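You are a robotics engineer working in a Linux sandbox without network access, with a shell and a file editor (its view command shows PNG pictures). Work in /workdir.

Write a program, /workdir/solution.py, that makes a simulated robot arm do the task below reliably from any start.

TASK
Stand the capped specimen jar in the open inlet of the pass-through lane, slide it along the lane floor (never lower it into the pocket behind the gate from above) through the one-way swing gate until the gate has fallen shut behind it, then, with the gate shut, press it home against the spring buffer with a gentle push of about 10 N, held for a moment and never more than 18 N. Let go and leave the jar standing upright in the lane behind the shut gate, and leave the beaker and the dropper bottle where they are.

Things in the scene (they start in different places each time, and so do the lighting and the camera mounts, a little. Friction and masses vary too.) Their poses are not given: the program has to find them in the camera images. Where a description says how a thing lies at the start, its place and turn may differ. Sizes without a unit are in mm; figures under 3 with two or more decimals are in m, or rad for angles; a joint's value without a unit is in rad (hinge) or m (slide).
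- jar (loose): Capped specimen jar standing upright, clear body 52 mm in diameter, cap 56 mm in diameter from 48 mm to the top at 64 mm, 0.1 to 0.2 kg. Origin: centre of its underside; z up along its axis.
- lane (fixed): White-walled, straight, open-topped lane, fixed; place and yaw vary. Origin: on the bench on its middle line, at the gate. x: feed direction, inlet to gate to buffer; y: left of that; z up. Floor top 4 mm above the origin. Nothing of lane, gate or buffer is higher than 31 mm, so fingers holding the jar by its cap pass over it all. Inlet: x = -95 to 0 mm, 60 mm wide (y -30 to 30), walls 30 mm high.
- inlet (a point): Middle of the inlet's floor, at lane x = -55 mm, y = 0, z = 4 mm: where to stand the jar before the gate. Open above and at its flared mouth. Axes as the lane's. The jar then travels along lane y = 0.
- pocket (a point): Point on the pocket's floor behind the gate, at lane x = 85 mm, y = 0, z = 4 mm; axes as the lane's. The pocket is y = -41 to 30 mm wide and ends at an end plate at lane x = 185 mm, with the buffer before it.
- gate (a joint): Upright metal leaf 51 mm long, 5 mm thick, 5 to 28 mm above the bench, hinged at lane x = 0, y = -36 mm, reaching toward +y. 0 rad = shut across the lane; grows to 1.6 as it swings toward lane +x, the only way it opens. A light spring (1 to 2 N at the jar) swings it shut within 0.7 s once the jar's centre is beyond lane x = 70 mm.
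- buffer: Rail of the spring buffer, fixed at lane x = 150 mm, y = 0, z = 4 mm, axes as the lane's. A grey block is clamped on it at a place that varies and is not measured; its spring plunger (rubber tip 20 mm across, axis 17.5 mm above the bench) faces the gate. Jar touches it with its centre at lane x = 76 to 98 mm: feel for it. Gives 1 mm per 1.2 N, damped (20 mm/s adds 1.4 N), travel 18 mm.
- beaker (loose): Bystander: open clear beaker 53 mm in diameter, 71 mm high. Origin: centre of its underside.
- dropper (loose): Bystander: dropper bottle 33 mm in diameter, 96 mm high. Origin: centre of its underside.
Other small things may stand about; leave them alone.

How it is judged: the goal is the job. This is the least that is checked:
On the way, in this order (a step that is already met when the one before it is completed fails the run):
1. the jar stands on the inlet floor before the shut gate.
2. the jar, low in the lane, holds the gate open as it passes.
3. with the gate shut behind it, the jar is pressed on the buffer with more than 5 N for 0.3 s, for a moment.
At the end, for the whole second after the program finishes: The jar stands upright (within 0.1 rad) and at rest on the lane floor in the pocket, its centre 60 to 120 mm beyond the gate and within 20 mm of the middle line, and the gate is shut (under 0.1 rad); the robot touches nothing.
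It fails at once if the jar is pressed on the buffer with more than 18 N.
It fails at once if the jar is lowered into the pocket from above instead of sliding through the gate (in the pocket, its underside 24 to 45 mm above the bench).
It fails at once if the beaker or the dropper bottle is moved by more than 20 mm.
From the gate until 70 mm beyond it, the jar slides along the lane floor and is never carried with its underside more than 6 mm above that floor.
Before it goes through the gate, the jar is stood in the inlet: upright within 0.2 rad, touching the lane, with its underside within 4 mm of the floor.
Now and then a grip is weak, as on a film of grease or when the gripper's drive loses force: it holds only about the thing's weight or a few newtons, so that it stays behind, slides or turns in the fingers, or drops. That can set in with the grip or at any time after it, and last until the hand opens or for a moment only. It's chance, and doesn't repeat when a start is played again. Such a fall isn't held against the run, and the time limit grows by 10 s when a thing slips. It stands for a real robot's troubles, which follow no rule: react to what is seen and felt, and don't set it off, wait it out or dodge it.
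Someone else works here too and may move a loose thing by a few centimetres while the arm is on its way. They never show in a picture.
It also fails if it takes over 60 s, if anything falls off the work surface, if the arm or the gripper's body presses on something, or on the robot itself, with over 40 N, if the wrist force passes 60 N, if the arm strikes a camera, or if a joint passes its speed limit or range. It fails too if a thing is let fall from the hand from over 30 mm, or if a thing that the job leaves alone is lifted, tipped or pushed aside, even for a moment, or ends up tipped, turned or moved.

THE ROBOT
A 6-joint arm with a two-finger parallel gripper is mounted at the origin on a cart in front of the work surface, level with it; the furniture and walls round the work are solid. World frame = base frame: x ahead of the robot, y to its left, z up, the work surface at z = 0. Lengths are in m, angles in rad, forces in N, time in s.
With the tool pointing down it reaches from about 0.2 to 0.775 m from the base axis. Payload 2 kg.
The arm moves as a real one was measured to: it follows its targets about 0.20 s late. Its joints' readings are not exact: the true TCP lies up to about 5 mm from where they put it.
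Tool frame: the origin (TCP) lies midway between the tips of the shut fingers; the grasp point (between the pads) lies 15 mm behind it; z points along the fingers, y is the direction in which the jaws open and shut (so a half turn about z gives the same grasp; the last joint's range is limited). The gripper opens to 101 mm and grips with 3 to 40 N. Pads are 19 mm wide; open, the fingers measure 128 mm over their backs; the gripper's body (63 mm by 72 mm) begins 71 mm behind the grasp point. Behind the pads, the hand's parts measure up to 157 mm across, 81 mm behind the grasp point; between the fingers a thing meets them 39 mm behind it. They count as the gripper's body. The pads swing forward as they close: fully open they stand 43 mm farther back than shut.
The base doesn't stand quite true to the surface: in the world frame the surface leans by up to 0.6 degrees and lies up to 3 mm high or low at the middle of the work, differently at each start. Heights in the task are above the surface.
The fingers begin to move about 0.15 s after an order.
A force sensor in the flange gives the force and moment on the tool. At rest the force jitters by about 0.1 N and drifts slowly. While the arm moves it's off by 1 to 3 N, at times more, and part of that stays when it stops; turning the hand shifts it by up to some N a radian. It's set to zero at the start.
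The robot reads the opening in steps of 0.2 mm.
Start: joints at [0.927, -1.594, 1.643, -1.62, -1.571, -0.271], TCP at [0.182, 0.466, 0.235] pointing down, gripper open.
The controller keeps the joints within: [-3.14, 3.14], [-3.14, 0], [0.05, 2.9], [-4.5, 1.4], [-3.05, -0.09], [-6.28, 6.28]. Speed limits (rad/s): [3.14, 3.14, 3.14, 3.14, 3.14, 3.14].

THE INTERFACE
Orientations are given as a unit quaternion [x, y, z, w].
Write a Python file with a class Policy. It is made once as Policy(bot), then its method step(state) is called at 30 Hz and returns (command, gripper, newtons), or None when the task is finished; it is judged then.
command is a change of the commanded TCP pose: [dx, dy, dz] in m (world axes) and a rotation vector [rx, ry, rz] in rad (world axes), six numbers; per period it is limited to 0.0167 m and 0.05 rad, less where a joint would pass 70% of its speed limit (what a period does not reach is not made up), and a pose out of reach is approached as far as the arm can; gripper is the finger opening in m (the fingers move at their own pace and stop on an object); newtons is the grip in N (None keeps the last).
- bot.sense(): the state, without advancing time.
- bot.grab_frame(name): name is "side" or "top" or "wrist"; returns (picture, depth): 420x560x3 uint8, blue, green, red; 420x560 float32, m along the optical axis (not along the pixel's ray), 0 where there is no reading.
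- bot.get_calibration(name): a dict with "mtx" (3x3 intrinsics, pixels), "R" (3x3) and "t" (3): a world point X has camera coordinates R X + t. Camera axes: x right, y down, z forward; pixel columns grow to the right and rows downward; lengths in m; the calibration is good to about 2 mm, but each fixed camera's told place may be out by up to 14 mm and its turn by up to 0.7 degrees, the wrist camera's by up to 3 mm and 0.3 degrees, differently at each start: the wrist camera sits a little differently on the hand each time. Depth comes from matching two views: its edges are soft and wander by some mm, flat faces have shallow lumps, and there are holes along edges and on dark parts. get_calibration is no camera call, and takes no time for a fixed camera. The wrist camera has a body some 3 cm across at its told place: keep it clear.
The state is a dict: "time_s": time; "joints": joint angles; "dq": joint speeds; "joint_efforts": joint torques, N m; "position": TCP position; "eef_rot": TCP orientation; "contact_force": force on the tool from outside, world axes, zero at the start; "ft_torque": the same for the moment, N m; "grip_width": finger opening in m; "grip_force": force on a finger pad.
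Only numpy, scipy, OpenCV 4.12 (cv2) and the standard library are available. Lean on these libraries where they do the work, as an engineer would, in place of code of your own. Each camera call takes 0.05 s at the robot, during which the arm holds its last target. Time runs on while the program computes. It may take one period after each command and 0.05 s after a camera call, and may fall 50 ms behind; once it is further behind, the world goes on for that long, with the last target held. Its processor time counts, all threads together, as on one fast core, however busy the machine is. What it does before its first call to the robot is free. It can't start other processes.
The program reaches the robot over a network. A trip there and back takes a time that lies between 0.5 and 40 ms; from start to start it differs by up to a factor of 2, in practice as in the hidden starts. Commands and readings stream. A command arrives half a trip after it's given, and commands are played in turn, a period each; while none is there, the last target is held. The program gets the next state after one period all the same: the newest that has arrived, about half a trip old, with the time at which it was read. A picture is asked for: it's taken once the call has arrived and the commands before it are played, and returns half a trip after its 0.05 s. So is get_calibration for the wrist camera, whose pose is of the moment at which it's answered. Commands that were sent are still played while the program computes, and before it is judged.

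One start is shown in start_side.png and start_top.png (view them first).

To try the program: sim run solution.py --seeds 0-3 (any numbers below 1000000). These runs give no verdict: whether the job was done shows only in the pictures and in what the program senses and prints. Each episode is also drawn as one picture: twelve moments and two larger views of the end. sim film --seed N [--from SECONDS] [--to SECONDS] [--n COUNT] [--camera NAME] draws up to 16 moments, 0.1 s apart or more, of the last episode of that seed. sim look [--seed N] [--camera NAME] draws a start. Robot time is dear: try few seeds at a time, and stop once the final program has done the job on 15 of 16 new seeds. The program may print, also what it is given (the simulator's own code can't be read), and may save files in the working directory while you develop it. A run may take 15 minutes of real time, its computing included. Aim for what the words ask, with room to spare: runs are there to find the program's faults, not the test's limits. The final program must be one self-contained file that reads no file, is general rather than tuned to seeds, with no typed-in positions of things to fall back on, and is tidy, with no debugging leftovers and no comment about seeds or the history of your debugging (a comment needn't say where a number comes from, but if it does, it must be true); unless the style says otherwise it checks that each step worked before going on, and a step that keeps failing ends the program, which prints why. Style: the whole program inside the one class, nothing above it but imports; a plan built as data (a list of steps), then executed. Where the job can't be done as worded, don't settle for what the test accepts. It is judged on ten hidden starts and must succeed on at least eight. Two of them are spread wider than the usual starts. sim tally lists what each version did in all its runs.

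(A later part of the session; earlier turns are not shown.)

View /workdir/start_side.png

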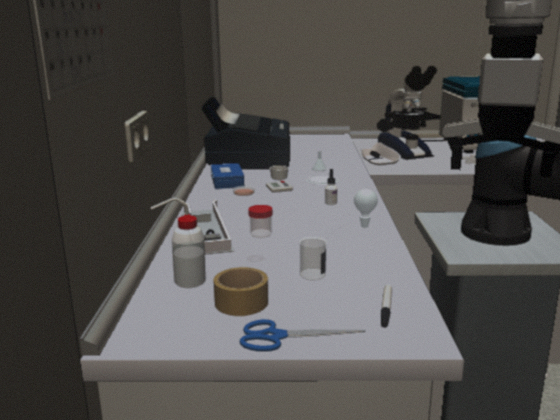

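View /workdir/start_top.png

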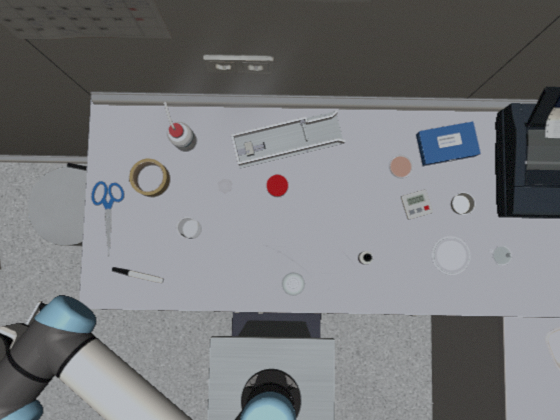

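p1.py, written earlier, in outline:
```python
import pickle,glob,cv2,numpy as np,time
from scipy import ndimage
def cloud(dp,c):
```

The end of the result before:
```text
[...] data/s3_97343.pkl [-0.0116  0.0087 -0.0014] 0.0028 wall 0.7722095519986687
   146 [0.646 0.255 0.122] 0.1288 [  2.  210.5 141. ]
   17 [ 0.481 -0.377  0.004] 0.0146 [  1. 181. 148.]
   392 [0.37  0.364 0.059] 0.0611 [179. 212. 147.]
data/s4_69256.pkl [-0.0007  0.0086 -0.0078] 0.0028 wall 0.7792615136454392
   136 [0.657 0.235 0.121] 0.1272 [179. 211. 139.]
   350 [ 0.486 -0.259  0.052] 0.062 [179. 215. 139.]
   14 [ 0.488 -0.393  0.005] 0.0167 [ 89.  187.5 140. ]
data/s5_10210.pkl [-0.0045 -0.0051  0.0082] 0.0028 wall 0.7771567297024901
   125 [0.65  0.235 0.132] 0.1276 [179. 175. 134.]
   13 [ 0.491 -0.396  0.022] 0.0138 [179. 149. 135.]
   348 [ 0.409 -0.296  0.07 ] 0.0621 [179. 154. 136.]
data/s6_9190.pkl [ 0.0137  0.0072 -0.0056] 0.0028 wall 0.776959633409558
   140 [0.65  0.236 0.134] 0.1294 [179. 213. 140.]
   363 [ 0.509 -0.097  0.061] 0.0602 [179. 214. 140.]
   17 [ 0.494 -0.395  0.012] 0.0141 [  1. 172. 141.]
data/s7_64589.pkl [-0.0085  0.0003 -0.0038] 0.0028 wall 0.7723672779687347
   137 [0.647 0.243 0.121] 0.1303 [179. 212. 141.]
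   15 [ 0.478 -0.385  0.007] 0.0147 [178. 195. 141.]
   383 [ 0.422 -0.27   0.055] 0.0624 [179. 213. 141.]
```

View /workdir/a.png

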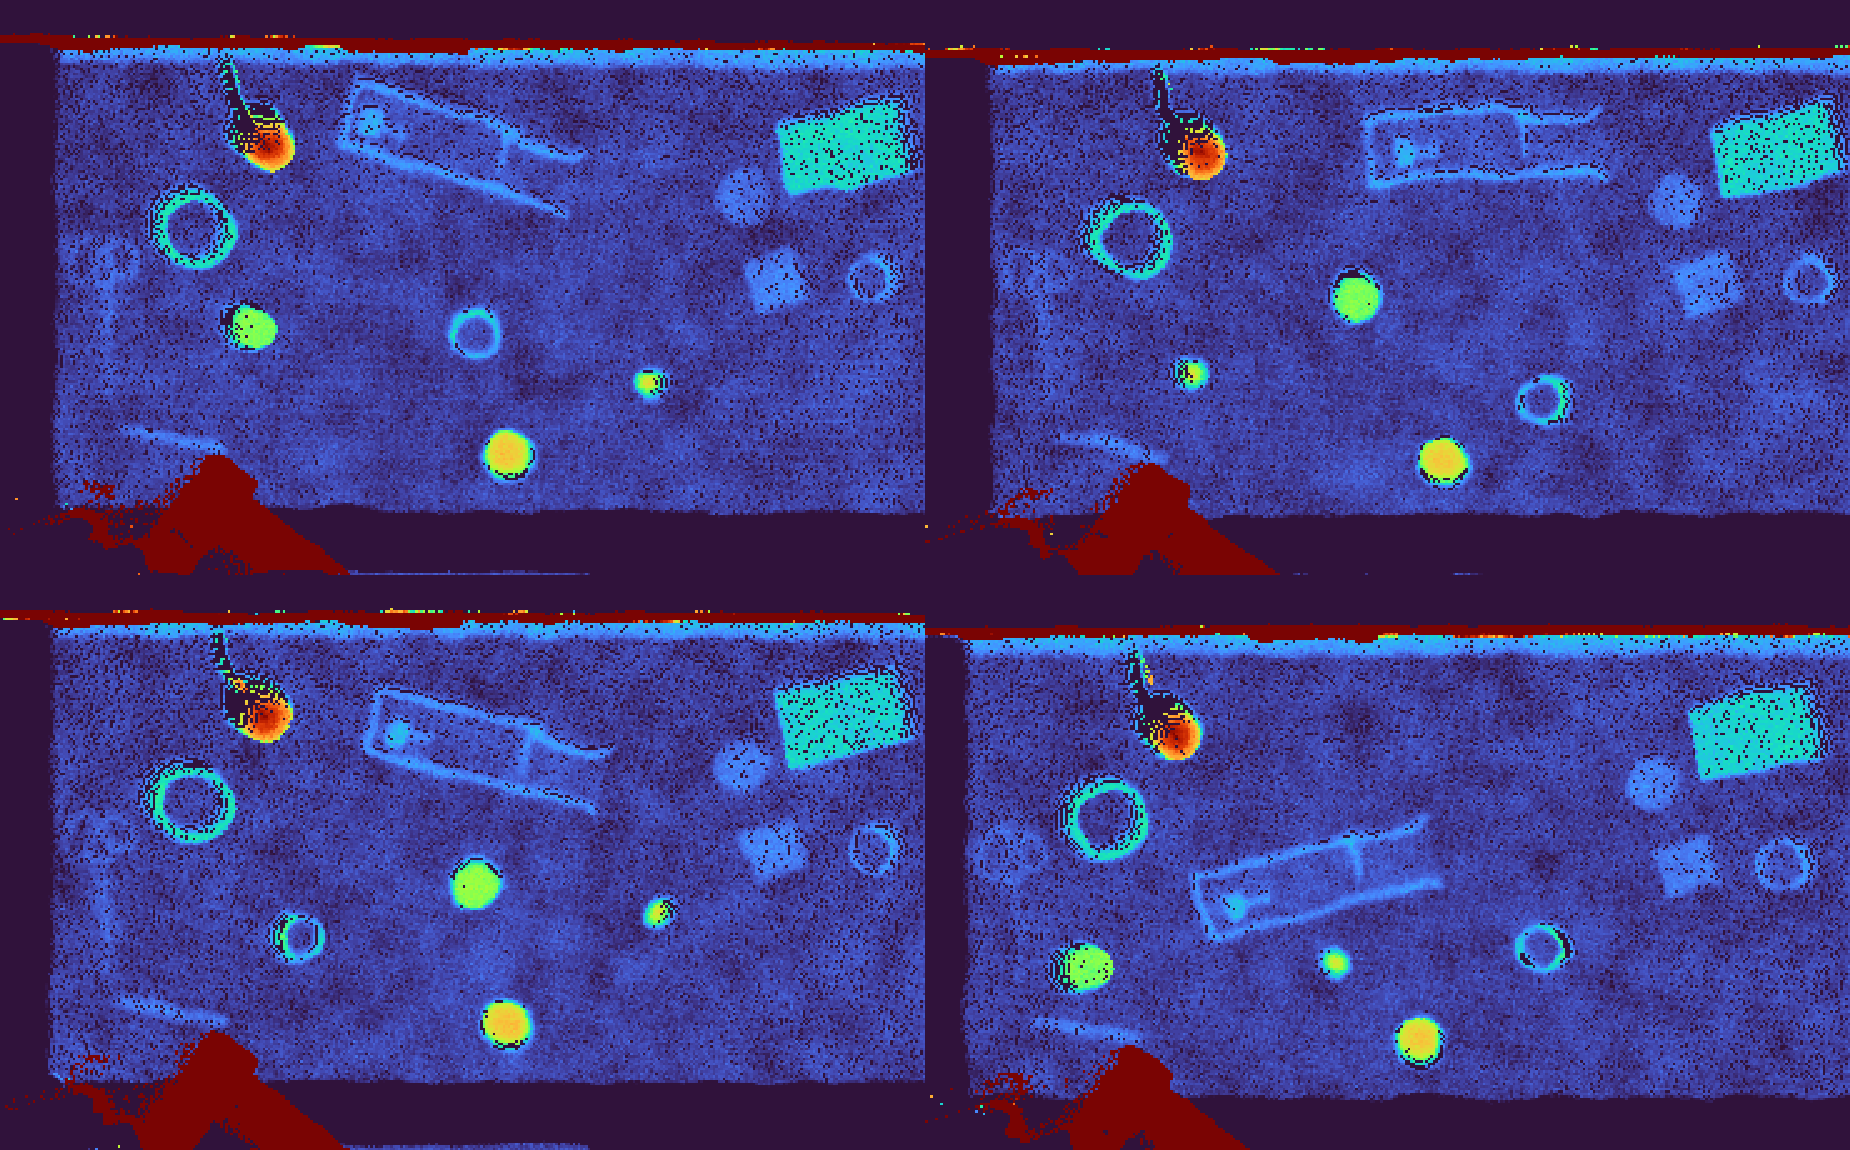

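```bash
cd /workdir; cat > ex1.py <<'E'
import numpy as np, pickle, cv2
from scipy.spatial.transform import Rotation as Rot
def cloud(dp,c):
    v,u=np.mgrid[:420,:560];K=c['mtx']
    P=np.stack([(u-K[0,2])/K[0,0]*dp,(v-K[1,2])/K[1,1]*dp,dp],-1)
    return (P-c['t'])@c['R']
def plane(P):
    z0=np.median(P[:,2]);A=np.c_[P[:,:2],np.ones(len(P))];p=np.array([0,0,z0])
    for tol in(.015,.008,.005,.004):
        k=abs(A@p-P[:,2])<tol;p=np.linalg.lstsq(A[k],P[k,2],rcond=None)[0]
    return p
WALLS=[(-95,32,185,32),(-95,-32,0,-32),(0,-43,185,-43),(187,-43,187,32),(0,-36,0,15),(150,-5,150,5)]
class Policy:
    def __init__(s,bot):
        s.bot=bot;s.g=s.run();s.w=.1;s.log=[];s.fr={}
    def step(s,st):
        s.st=st
        try:c=next(s.g)
        except StopIteration:
            pickle.dump((s.log,s.fr),open('/workdir/data/e_%d.pkl'%(s.lane[0]*1e4),'wb'));return None
        s.log.append((st,s.p.copy(),s.w));return c,s.w,40
    def shot(s,k):
        s.fr[k]=(s.bot.grab_frame('wrist'),s.bot.get_calibration('wrist'),s.st)
    def wait(s,t):
        for i in range(int(t*30)):yield np.zeros(6)
    def move(s,p,yaw=None,v=.3):
        yaw=s.yaw if yaw is None else yaw
        p0,y0=s.p.copy(),s.yaw;p=np.array(p)
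        n=int(30*max(np.linalg.norm(p-p0)/v*1.57,abs(yaw-y0)/1.4*1.57,.4))
        for i in range(1,n+1):
            a=.5-.5*np.cos(np.pi*i/n);q=p0+a*(p-p0);y=y0+a*(yaw-y0)
            c=np.r_[q-s.p,0,0,y-s.yaw];s.p,s.yaw=q,y;yield c
        yield from s.wait(.6)
    def run(s):
        s.p=s.st['position'].copy();R=Rot.from_quat(s.st['eef_rot']).as_matrix();s.yaw=np.arctan2(R[1,0],R[0,0])
        im,dp=s.bot.grab_frame('top');c=s.bot.get_calibration('top')
        W=cloud(dp,c);ok=(dp>0)&(abs(W[...,2])<.04)&(abs(W[...,0]-.5)<.25)&(abs(W[...,1])<.45)
        p=plane(W[ok]);h=W[...,2]-W[...,:2]@p[:2]-p[2]
        hsv=cv2.cvtColor(im,cv2.COLOR_BGR2HSV)
        red=((hsv[...,0]<8)|(hsv[...,0]>170))&(hsv[...,1]>120)&(abs(h-.062)<.012)
        jar=np.median(W[red],0)
        g=.004;ok=dp>0;ix=((W[ok][:,0]-.1)/g).astype(int);iy=((W[ok][:,1]+.6)/g).astype(int);k=(ix>=0)&(ix<220)&(iy>=0)&(iy<300)
        S=np.zeros((220,300),np.float32);N=S.copy();np.add.at(S,(ix[k],iy[k]),np.clip(h[ok][k],0,.025));np.add.at(N,(ix[k],iy[k]),1);H=S/np.maximum(N,1)
        best=(0,)
        for a in np.radians(np.arange(0,360,3)):
            T=np.zeros((91,91),np.float32);Rm=np.array([[np.cos(a),-np.sin(a)],[np.sin(a),np.cos(a)]])
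            for w in WALLS:
                q=(np.reshape(w,(2,2))-[45,0])@Rm.T/4+45
                cv2.line(T,tuple((q[0,::-1]*16).astype(int)),tuple((q[1,::-1]*16).astype(int)),1,1,shift=4)
            T=cv2.GaussianBlur(T,(0,0),1)-cv2.GaussianBlur(T,(0,0),3)
            r=cv2.matchTemplate(H,T,cv2.TM_CCORR);_,m,_,l=cv2.minMaxLoc(r)
            if m>best[0]:best=(m,np.array([.1+(l[1]+45.5)*g,-.6+(l[0]+45.5)*g])-Rm@[.045,0],a,Rm)
        _,o,a,Rm=best;s.lane=np.r_[o,a];s.fr['lane']=s.lane;print(best,jar)
        L=lambda x,y,z:np.r_[o+Rm@[x,y],z]
        yaw=a+np.pi/2
        yield from s.move(L(.03,0,.16),yaw);s.shot('l160')
        yield from s.move(L(0,0,.10));s.shot('l100')
        yield from s.move(L(-.055,0,.06));s.shot('l60')
        yield from s.move(L(-.055,0,.16))
        yield from s.move([*jar[:2],.16]);s.shot('j160')
        yield from s.move([*jar[:2],.09]);s.shot('j90')
        for w in(.08,.056,.03,0,.1):
            s.w=w;yield from s.wait(1.2);s.shot('w%d'%(w*1000))
E
sim run ex1.py --seeds 0-1; ls data pics
```

```text
seed 0: ran (19.23 s, 0.17 s of it while the program computed)
  peaks (forces smoothed over 0.04 s; joint_speed as a share of its limit): {'wrist_N': 1.21, 'joint_speed': 0.41}
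  printed:
    (0.9041111469268799, array([ 0.64409424, -0.03679754]), np.float64(1.2566370614359172), array([[ 0.30901699, -0.95105652],
           [ 0.95105652,  0.30901699]])) [0.44590445 0.25414899 0.06979313]
seed 1: ran (18.61 s, 0.2 s of it while the program computed)
  peaks (forces smoothed over 0.04 s; joint_speed as a share of its limit): {'wrist_N': 1.22, 'joint_speed': 0.64}
  printed:
    (0.8316874504089355, array([0.48164686, 0.04653334]), np.float64(1.8325957145940461), array([[-0.25881905, -0.96592583],
           [ 0.96592583, -0.25881905]])) [0.36963917 0.36277641 0.05895393]
seed 0 drawn, picture: /workdir/pics/film_10_0.png
seed 1 drawn, picture: /workdir/pics/film_10_1.png
2 run
data:
e_4816.pkl
e_6440.pkl
s0_84976.pkl
s1_42141.pkl
s2_15327.pkl
s3_97343.pkl
s4_69256.pkl
s5_10210.pkl
s6_9190.pkl
s7_64589.pkl

pics:
film_10_0.png
film_10_1.png
```

```bash
cd /workdir; cat > v2.py <<'E'
import pickle,cv2,numpy as np
from p1 import *
import matplotlib;matplotlib.use('Agg');import matplotlib.pyplot as plt
E
python3 v2.py; cat > v2.py <<'E'
import pickle,cv2,numpy as np
from p1 import *
from scipy.spatial.transform import Rotation as Rot
rows=[]
for f in('data/e_6440.pkl','data/e_4816.pkl'):
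    log,fr=pickle.load(open(f,'rb'))
    a=[];b=[]
    for k in('l160','l100','j90','w56'):
        (im,dp),c,st=fr[k];W=cloud(dp,c)
        h=cv2.applyColorMap(np.clip((W[...,2]+.01)/.08*255,0,255).astype(np.uint8),cv2.COLORMAP_TURBO);h[dp==0]=0
        a.append(im);b.append(h)
    rows+=[np.hstack(a),np.hstack(b)]
    for k in('w100','w80','w56','w30','w0'):
        (im,dp),c,st=fr[k];W=cloud(dp,c);T=(W-st['position'])@Rot.from_quat(st['eef_rot']).as_matrix()
        m=(dp>0)&(im.max(2)<45)&(abs(T[...,0])<.015)&(T[...,2]<.008)&(T[...,2]>-.07)
        print(k,st['grip_width'],np.percentile(T[m][:,2],99))
    for i in range(0,len(log),10):
        st,p,w=log[i]
        if f[-8]=='6':print('%.2f'%st['time_s'],((st['position']-p)*1e3).round(1),st['contact_force'].round(1),round(st['grip_width'],4),w,st['grip_force'])
cv2.imwrite('a.png',np.vstack(rows))
E
python3 v2.py
```

View /workdir/a.png

View /workdir/pics/film_10_0.png

```text
w100 0.09996000000000001 -0.04095324310262763
w80 0.08007 -0.023819503695183413
w56 0.05593000000000001 -0.015274376611776053
w30 0.029920000000000002 -0.008317156673914144
w0 -0.0 -0.005675613652313026
0.00 [-0.1  0.1  0. ] [0. 0. 0.] 0.1008 0.1 0.0
0.57 [-10.2  10.3   1.6] [-0.5  0.6 -1. ] 0.1 0.1 0.0
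0.90 [-24.2  24.6   3.9] [-1.4  0.3 -0.3] 0.1 0.1 0.0
1.23 [-36.1  37.    5.9] [-2.2  0.8 -0.5] 0.1 0.1 0.0
1.57 [-44.8  46.3   7.3] [-4.3  0.5 -0.1] 0.1 0.1 0.0
1.90 [-49.6  51.6   8. ] [-4.4 -0.5  0. ] 0.1 0.1 0.0
2.23 [-50.1  52.2   8.2] [-6.9 -0.4  0.4] 0.1 0.1 0.0
2.57 [-46.2  48.    7.7] [-7.7 -3.   0.7] 0.1 0.1 0.0
2.90 [-38.1  39.4   6.5] [-8.  -5.   0.4] 0.1 0.1 0.0
3.23 [-26.6  27.4   4.5] [-8.6 -6.1 -0.9] 0.1 0.1 0.0
3.57 [-12.7  13.    2.1] [-9.4 -7.4 -0. ] 0.1 0.1 0.0
3.90 [-1.3  1.3  0.2] [-9.4 -7.1 -0.5] 0.1 0.1 0.0
4.23 [-0.1  0.1  0. ] [-9.5 -6.3 -0.1] 0.1 0.1 0.0
4.66 [ 6.4 18.8 39.8] [-9.1 -6.5  1.2] 0.1 0.1 0.0
4.99 [1.2 3.6 7.4] [-8.8 -7.2 -0.3] 0.1 0.1 0.0
5.33 [0.  0.1 0.3] [-9.4 -6.6 -0. ] 0.1 0.1 0.0
5.75 [11.4 34.5 26.5] [-8.9 -5.9  1.1] 0.1 0.1 0.0
6.08 [2.2 6.6 4.9] [-9.6 -6.2 -1. ] 0.1 0.1 0.0
6.42 [0.1 0.3 0.2] [-9.4 -6.3 -0.2] 0.1 0.1 0.0
6.83 [ -0.3   0.1 -49.5] [-9.4 -6.9 -1.3] 0.1 0.1 0.0
7.17 [  1.   -0.3 -22.9] [-9.1 -5.3  2.6] 0.1 0.1 0.0
7.50 [ 0.1 -0.  -0.9] [-9.1 -6.9 -0.1] 0.1 0.1 0.0
7.83 [ 3.  -5.7 -0. ] [-9.1 -6.4 -0.2] 0.1 0.1 0.0
8.17 [ 18.  -34.1  -0.1] [-10.2  -7.4   0.2] 0.1 0.1 0.0
8.50 [ 30.4 -56.5   0.1] [-9.1 -6.7 -0.1] 0.1 0.1 0.0
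8.83 [ 34.9 -63.8   0.2] [-9.7 -6.8 -1. ] 0.1 0.1 0.0
9.17 [ 29.8 -54.2   0.1] [-9.1 -7.1 -0.3] 0.1 0.1 0.0
9.50 [ 16.6 -30.2   0.1] [-10.3  -6.3  -0. ] 0.1 0.1 0.0
9.83 [ 2.1 -3.8  0. ] [-9.4 -6.5  0.4] 0.1 0.1 0.0
10.17 [ 0.1 -0.1  0. ] [-9.8 -6.6  0.2] 0.1 0.1 0.0
10.59 [ 0.2  0.1 40.9] [-9.1 -6.5  1.8] 0.1 0.1 0.0
10.93 [ 0.1  0.  11.9] [-9.5 -7.5 -1.6] 0.1 0.1 0.0
11.26 [-0.   0.   0.5] [-10.1  -7.2  -0. ] 0.1 0.1 0.0
11.68 [0. 0. 0.] [-9.7 -6.4  0.1] 0.0981 0.08 0.0
12.02 [-0.  0.  0.] [-9.6 -6.6 -0.3] 0.0801 0.08 0.0
12.35 [-0.  0.  0.] [-9.5 -6.8 -0.3] 0.0801 0.08 0.0
12.68 [-0.  0.  0.] [-9.6 -6.6 -0.3] 0.0801 0.056 0.0
13.10 [-0.  0.  0.] [-9.6 -6.6 -0.8] 0.0602 0.056 0.0
13.43 [-0.  0.  0.] [-10.   -6.6   0. ] 0.0559 0.056 0.0
13.77 [-0.  0.  0.] [-9.8 -6.6  0.1] 0.0559 0.056 0.0
14.19 [-0.  0.  0.] [-9.6 -7.  -0. ] 0.0559 0.03 0.0
14.53 [-0.  0.  0.] [-9.9 -6.8  0.1] 0.0299 0.03 0.0
14.86 [-0.  0.  0.] [-9.8 -6.9 -0.1] 0.0299 0.03 0.0
15.19 [-0.  0.  0.] [-9.6 -6.4 -0.2] 0.0299 0.03 0.0
15.62 [-0.  0.  0.] [-9.5 -7.  -0. ] 0.0187 0 0.0
15.95 [-0.  0.  0.] [-9.5 -6.6 -0.1] -0.0 0 0.0
16.28 [-0.  0.  0.] [-9.9 -6.6 -0.5] -0.0 0 0.0
16.70 [-0.  0.  0.] [-9.5 -6.9 -0.2] -0.0 0.1 0.0
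17.03 [-0.  0. -0.] [-9.6 -6.8 -0. ] 0.0282 0.1 0.0
17.37 [-0.  0.  0.] [-9.8 -6.8  0.1] 0.0707 0.1 0.0
17.70 [0. 0. 0.] [-9.5 -6.7 -0.2] 0.1 0.1 0.0
w100 0.09996000000000001 -0.04541529252396302
w80 0.08007 -0.02644150827445739
w56 0.05593000000000001 -0.016378282072615075
w30 0.029920000000000002 -0.011175148076468923
w0 -0.0 -0.00806995893222352
Traceback (most recent call last):
  File "/workdir/v2.py", line 3, in <module>
    import matplotlib;matplotlib.use('Agg');import matplotlib.pyplot as plt
    ^^^^^^^^^^^^^^^^^
ModuleNotFoundError: No module named 'matplotlib'
```

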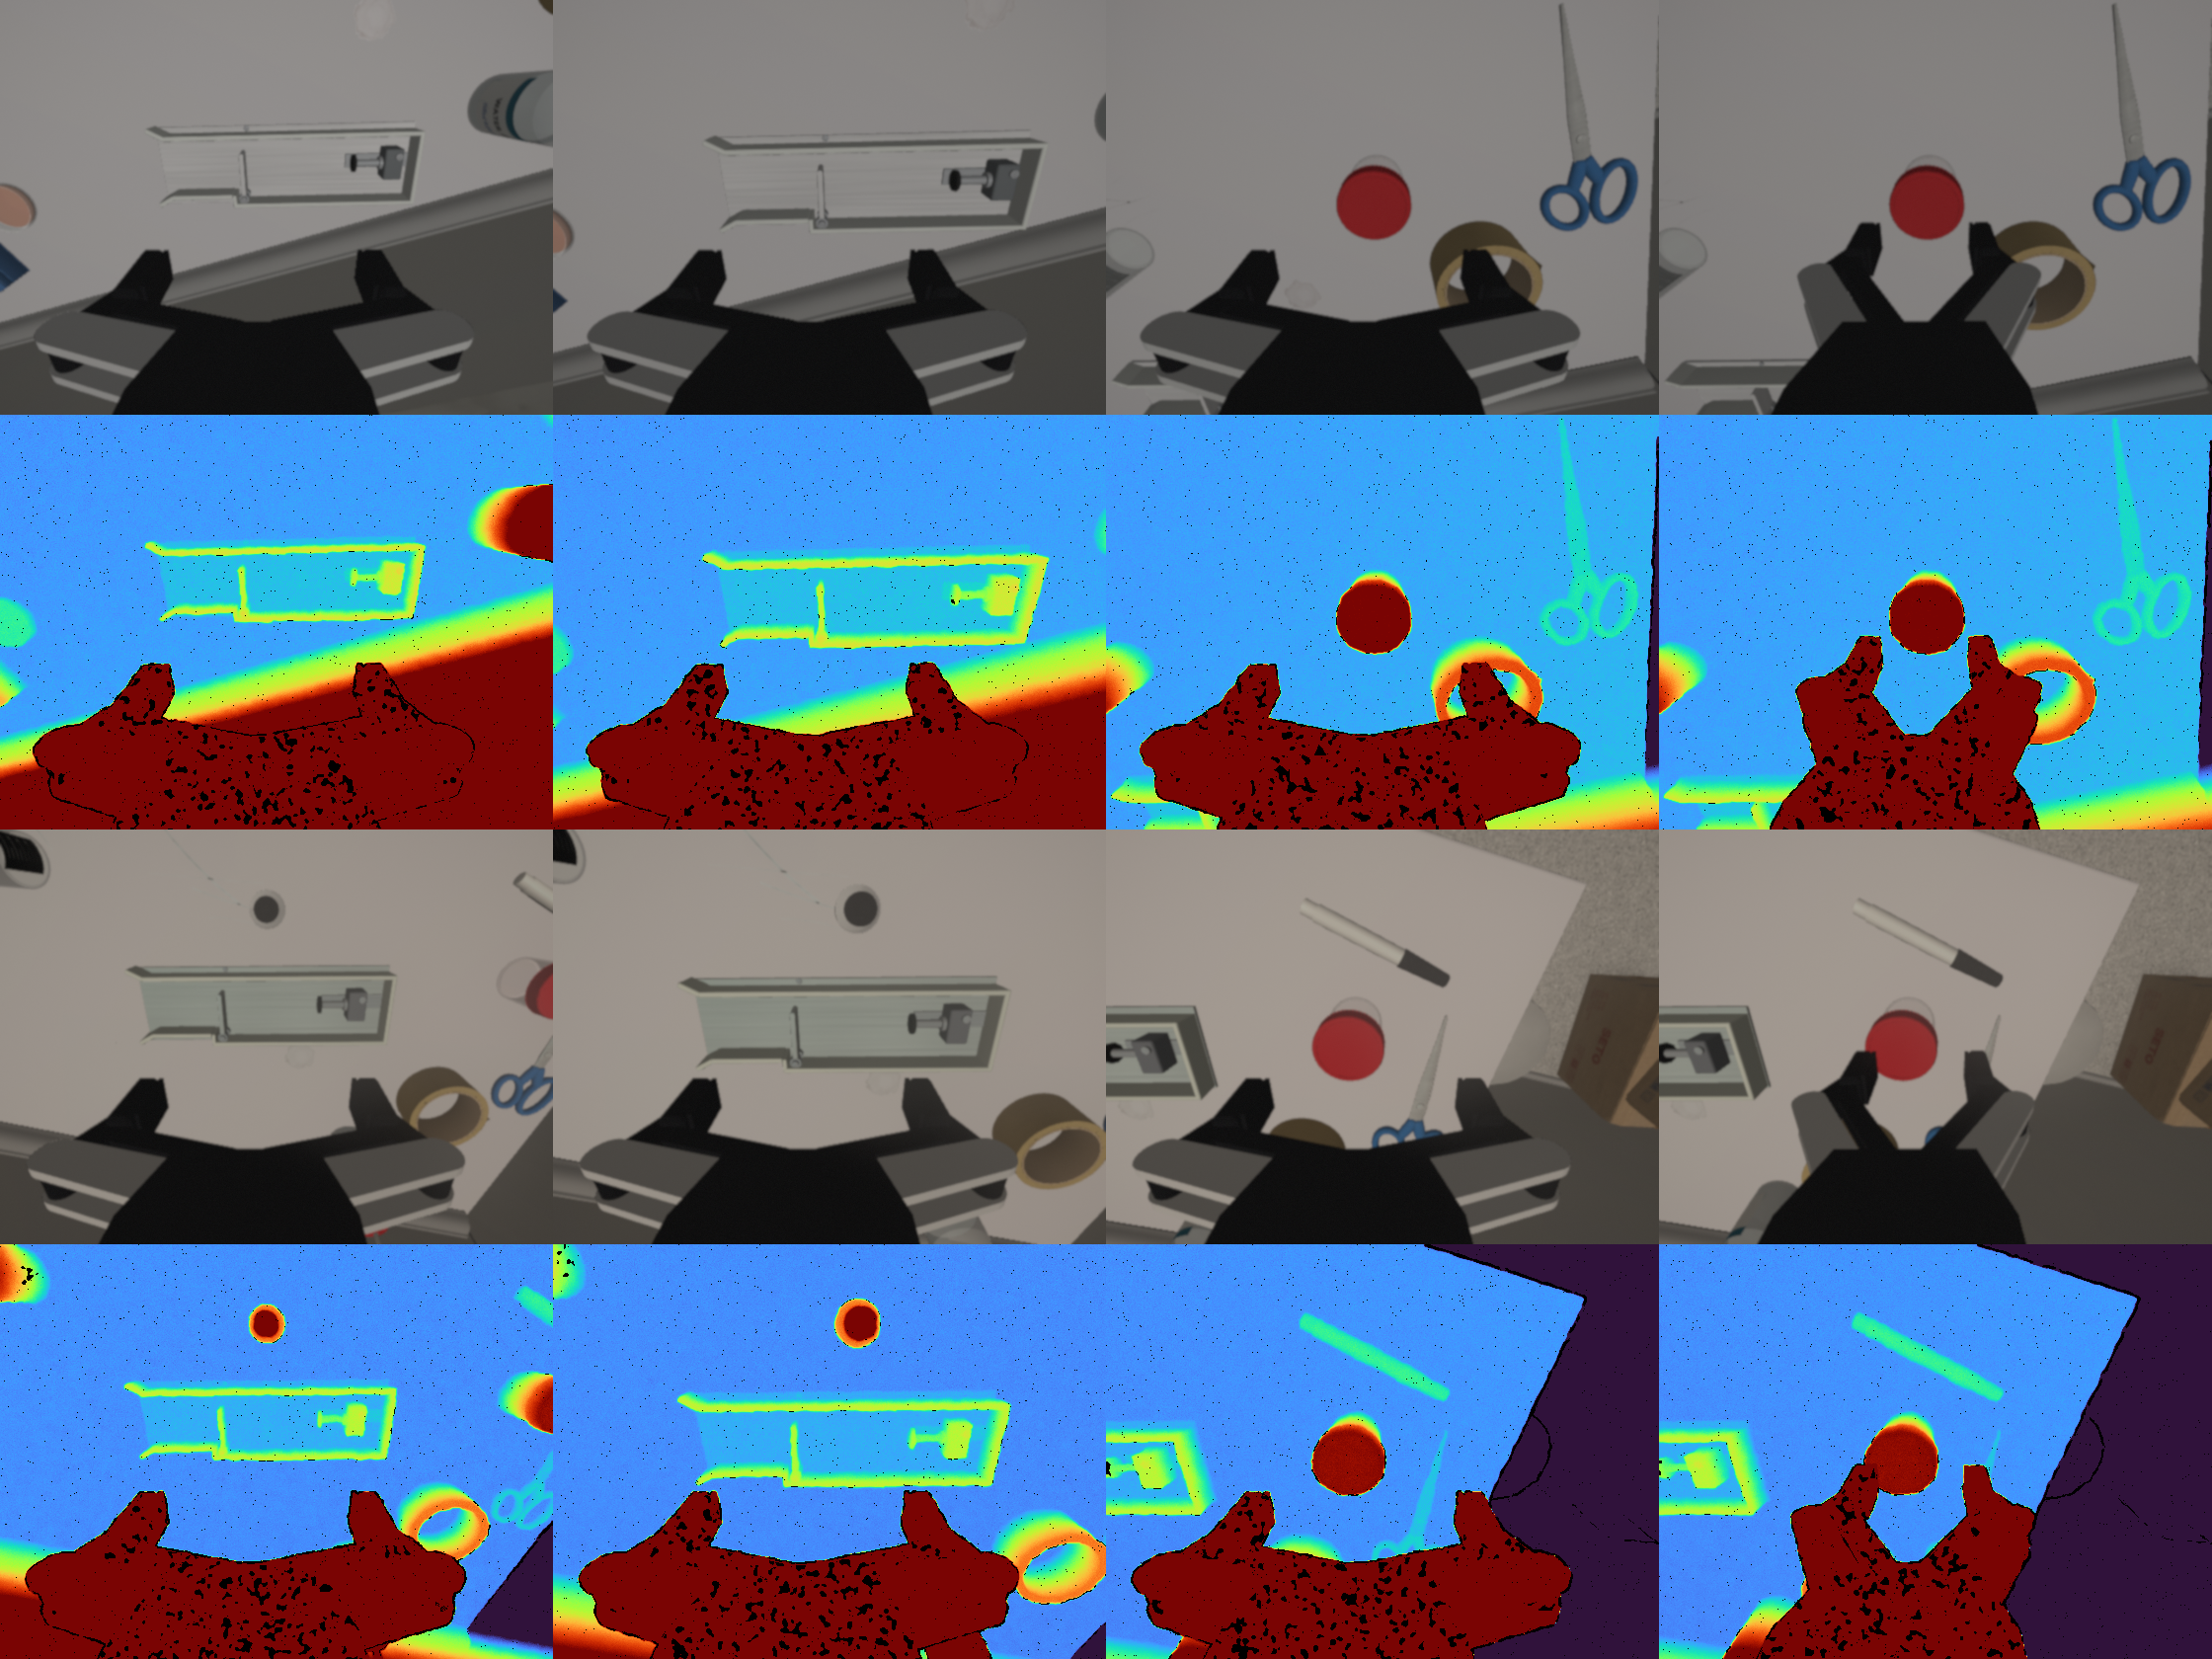

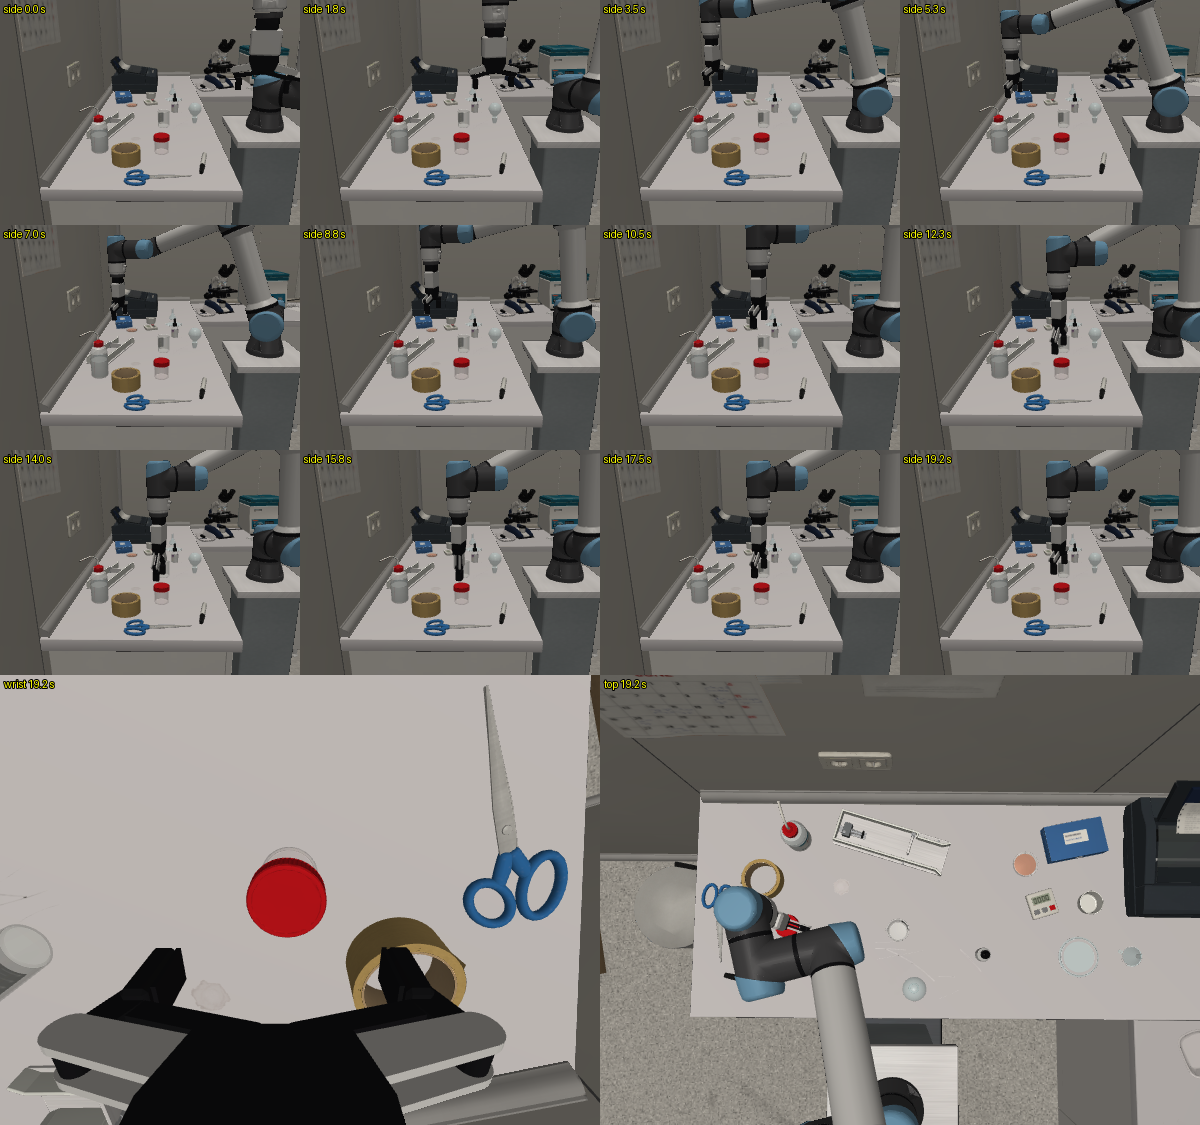

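```bash
cd /workdir; cat > v3.py <<'E'
import pickle,cv2,numpy as np
from p1 import *
from scipy.spatial.transform import Rotation as Rot
rows=[]
for f in('data/e_6440.pkl','data/e_4816.pkl'):
    log,fr=pickle.load(open(f,'rb'));ln=fr['lane'];a=ln[2];Rm=np.array([[np.cos(a),-np.sin(a)],[np.sin(a),np.cos(a)]])
    for k in('l160','l100','l60','j160','j90'):
        (im,dp),c,st=fr[k];W=cloud(dp,c)
        ok=(dp>0)&(abs(W[...,2])<.03)&(np.linalg.norm(W[...,:2]-st['position'][:2],axis=2)<.25)
        p=plane(W[ok]);h=W[...,2]-W[...,:2]@p[:2]-p[2]
        print(k,p.round(4),'z at lane',(p@[*ln[:2],1]*1e3).round(1),'z at tcp',(p@[*st['position'][:2],1]*1e3).round(1),np.std(h[ok&(abs(h)<.003)]).round(5))
        if k[0]=='j':
            hsv=cv2.cvtColor(im,cv2.COLOR_BGR2HSV);red=((hsv[...,0]<8)|(hsv[...,0]>170))&(hsv[...,1]>120)&(dp>0)&(h<.08)
            top=np.median(h[red]);print('cap',top,np.median(W[red&(h>top-.003)],0));continue
        if k=='l160':continue
        g=.0004;X,Y=np.meshgrid(np.arange(-.13,.21,g),np.arange(.06,-.07,-g));xy=np.stack([X,Y],-1)@Rm.T+ln[:2]
        P=np.dstack([xy,xy@p[:2]+p[2]+.030]);C=P@c['R'].T+c['t'];uv=(C@c['mtx'].T);uv=(uv[...,:2]/uv[...,2:]).astype(np.float32)
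        o=cv2.remap(im,uv[...,0],uv[...,1],cv2.INTER_CUBIC);o=cv2.convertScaleAbs(o,alpha=2,beta=-100)
        Q=(W[...,:2]-ln[:2])@Rm;d=np.zeros_like(o);m=(dp>0)&(h<.04)
        idx=np.argsort(h[m]);col=cv2.applyColorMap(np.clip(h[m][idx]/.036*255,0,255).astype(np.uint8)[:,None],cv2.COLORMAP_TURBO)[:,0]
        for q,cc in zip(Q[m][idx],col):cv2.circle(d,(int((q[0]+.13)/g),int((.06-q[1])/g)),1,cc.tolist(),-1)
        for I in(o,d):
            for x in range(-120,210,20):cv2.line(I,(int((x/1e3+.13)/g),0),(int((x/1e3+.13)/g),10 if x else 25),(0,0,255))
            for y in range(-60,60,10):cv2.line(I,(0,int((.06-y/1e3)/g)),(10 if y else 25,int((.06-y/1e3)/g)),(0,0,255))
        rows.append(np.hstack([o,d]))
cv2.imwrite('a.png',np.vstack(rows))
E
python3 v3.py
```

View /workdir/a.png

```text
l160 [0.0109 0.0012 0.0004] z at lane 7.4 z at tcp 7.6 0.0011
l100 [ 0.0119  0.0015 -0.0001] z at lane 7.5 z at tcp 7.5 0.00113
l60 [ 0.0133  0.003  -0.0008] z at lane 7.7 z at tcp 7.3 0.00124
j160 [0.0051 0.0045 0.0043] z at lane 7.4 z at tcp 7.7 0.00079
cap 0.06341706367894237 [0.43995829 0.25691881 0.0711111 ]
j90 [0.0053 0.0044 0.0043] z at lane 7.5 z at tcp 7.7 0.00073
cap 0.06340825690474833 [0.43925633 0.25710516 0.07117962]
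l160 [-0.0001 -0.0006  0.005 ] z at lane 4.9 z at tcp 4.9 0.0009
l100 [0.0014 0.     0.0041] z at lane 4.7 z at tcp 4.7 0.00093
l60 [0.0035 0.0028 0.0031] z at lane 4.9 z at tcp 4.8 0.00114
j160 [-0.0011  0.0024  0.005 ] z at lane 4.6 z at tcp 5.5 0.00082
cap 0.06304617414186672 [0.3804166  0.3462159  0.06853166]
j90 [-0.001   0.0025  0.0047] z at lane 4.3 z at tcp 5.2 0.00076
cap 0.06299617002197158 [0.37992355 0.34619576 0.06819949]
```

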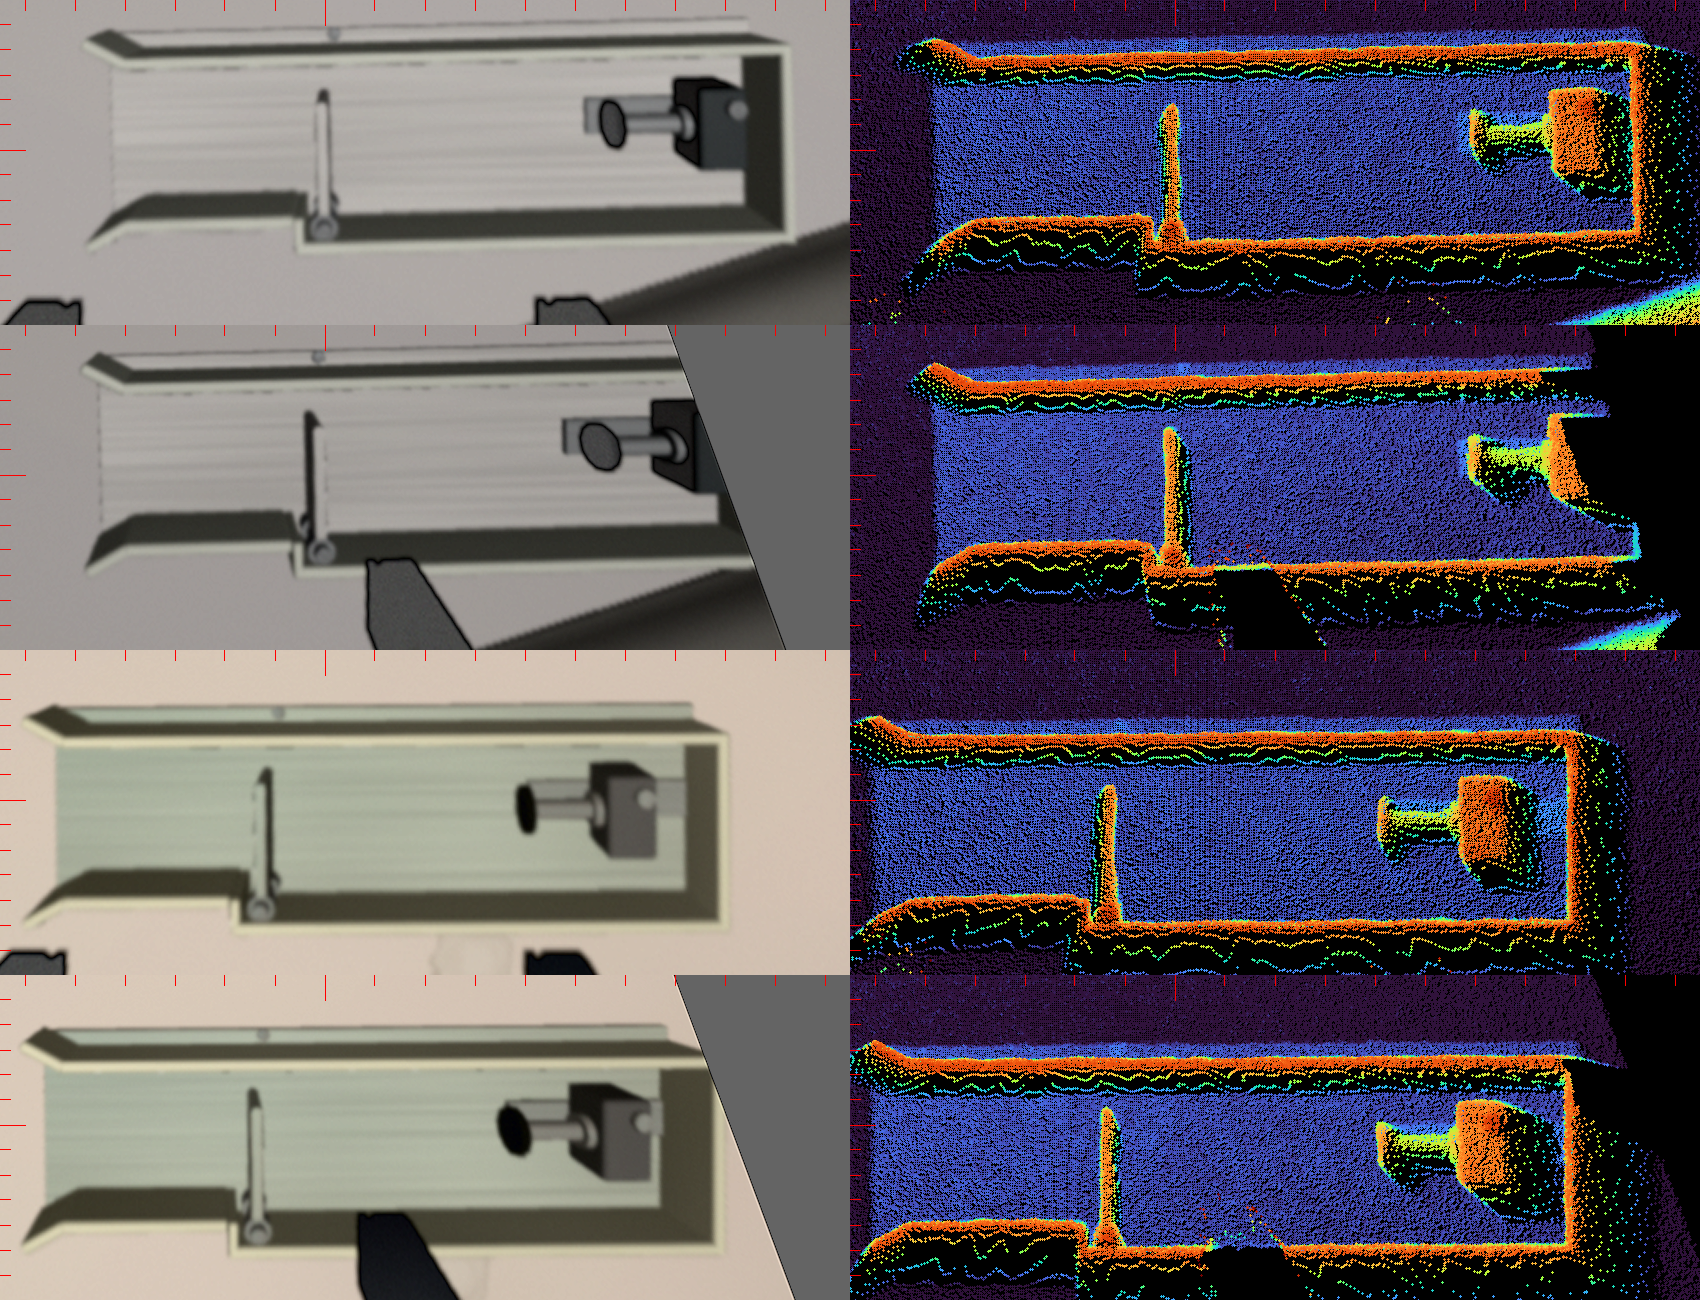

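```bash
cd /workdir; cat > v4.py <<'E'
import pickle,cv2,numpy as np
from p1 import *
from scipy.spatial.transform import Rotation as Rot
np.set_printoptions(linewidth=200,suppress=True)
log,fr=pickle.load(open('data/e_6440.pkl','rb'))
for k in('w100','w80','w56'):
    (im,dp),c,st=fr[k];W=cloud(dp,c);Rt=Rot.from_quat(st['eef_rot']).as_matrix();T=(W-st['position'])@Rt
    print(k,Rt.T@(-c['R'].T@c['t']-st['position']))
    m=(cv2.erode(((dp>0)&(dp<.18)).astype(np.uint8),np.ones((3,3)))>0)&(abs(T[...,1])<.1)&(abs(T[...,0])<.06)
    for z in range(10,120,10):
        q=T[m&(-T[...,2]*1e3>z)&(-T[...,2]*1e3<z+10)]*1e3
        if len(q)>5:print(z,np.percentile(q[:,1],[.5,99.5]).round(),np.percentile(q[:,0],[.5,95]).round())
for f in('data/e_6440.pkl','data/e_4816.pkl'):
  log,fr=pickle.load(open(f,'rb'));ln=fr['lane'];a=ln[2];Rm=np.array([[np.cos(a),-np.sin(a)],[np.sin(a),np.cos(a)]])
  for k in('l160','l100','l60'):
    (im,dp),c,st=fr[k];W=cloud(dp,c);Q=(W[...,:2]-ln[:2])@Rm
    ok=(dp>0)&(abs(W[...,2])<.03)&(np.linalg.norm(W[...,:2]-st['position'][:2],axis=2)<.25)&~((abs(Q[...,1])<.06)&(abs(Q[...,0]-.04)<.18))
    p=plane(W[ok]);h=W[...,2]-W[...,:2]@p[:2]-p[2]
    x0=-.045 if '64' in f else -.07
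    s=(dp>0)&(abs(Q[...,0]-x0)<.015)
    ys=np.arange(.05,-.05,-.0001);xs=np.arange(x0-.015,x0+.015,.001);X,Y=np.meshgrid(xs,ys);xy=np.stack([X,Y],-1)@Rm.T+ln[:2]
    P=np.dstack([xy,xy@p[:2]+p[2]+.030]);uv=((P@c['R'].T+c['t'])@c['mtx'].T);uv=(uv[...,:2]/uv[...,2:]).astype(np.float32)
    prof=cv2.remap(im,uv[...,0],uv[...,1],cv2.INTER_CUBIC).mean((1,2));g=ndimage.gaussian_filter1d(prof,4,order=1)
    eL=ys[np.argmax(g*(ys>.028)*(ys<.0375 if '64' in f else ys<.03+.0))] if '64' in f else ys[np.argmax(g*(ys>.02)*(ys<.029))]
    eR=ys[np.argmax(g*(ys<0))]
    r=[np.median(Q[s&(h>lo)&(h<.034)&sg][:,1]) for lo in(.025,.028) for sg in(Q[...,1]>0,Q[...,1]<0)]
    print(k,'colour edges',round(eL*1e3,1),round(eR*1e3,1),'depth',np.round(np.array(r)*1e3,1),'top',np.percentile(h[s&(h>.025)&(h<.04)],[50,90]).round(4),'floor',np.median(h[s&(abs(Q[...,1])<.015)]).round(4))
E
python3 v4.py
```

```text
w100 [ 0.08981498  0.00996666 -0.17387673]
40 [-58.  62.] [-10.   9.]
50 [-60.  62.] [-10.   9.]
60 [-60.  63.] [-10.   9.]
70 [-67.  69.] [-2.  9.]
80 [-70.  73.] [1. 6.]
90 [-76.  77.] [-9. 12.]
100 [-72.  74.] [-12.  12.]
110 [-45.  46.] [-9. 13.]
w80 [ 0.08980595  0.00996637 -0.17387624]
20 [-50.  52.] [-8.  9.]
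30 [-50.  52.] [-8.  9.]
40 [-50.  52.] [-9.  9.]
50 [-56.  59.] [-5.  9.]
60 [-62.  63.] [-4.  7.]
70 [-66.  68.] [-8.  9.]
80 [-63.  65.] [-10.   9.]
90 [-52.  54.] [-10.  12.]
100 [-40.  42.] [-8. 13.]
110 [-31.  33.] [10. 13.]
w56 [ 0.08981611  0.00996727 -0.17387733]
10 [-37.  40.] [7. 9.]
20 [-37.  40.] [-7.  9.]
30 [-38.  41.] [-8.  9.]
40 [-45.  44.] [-9.  9.]
50 [-51.  52.] [-3.  8.]
60 [-54.  56.] [-9.  9.]
70 [-50.  53.] [-10.   9.]
80 [-44.  47.] [-9.  9.]
90 [-38.  40.] [-9. 12.]
100 [-31.  33.] [ 6. 13.]
110 [-31.  32.] [11. 13.]
l160 colour edges 37.3 -27.9 depth [  35.9 -153.4   35.9 -156.1] top [0.0292 0.0351] floor 0.2505
l100 colour edges 37.4 -27.6 depth [ 36.1 -29.   35.9 -29. ] top [0.029  0.0304] floor 0.1915
l60 colour edges 37.3 -27.6 depth [ 35.9 -28.3  35.6 -28.8] top [0.0292 0.0304] floor 0.1672
l160 colour edges 25.5 -39.6 depth [ 24.2 -40.2  24.1 -40.5] top [0.0286 0.0299] floor 0.0041
l100 colour edges 25.6 -39.2 depth [ 24.1 -39.7  23.8 -40. ] top [0.0289 0.0303] floor 0.1914
l60 colour edges 25.5 -38.9 depth [ 24.3 -39.6  23.9 -39.9] top [0.0291 0.0303] floor 0.1708
```

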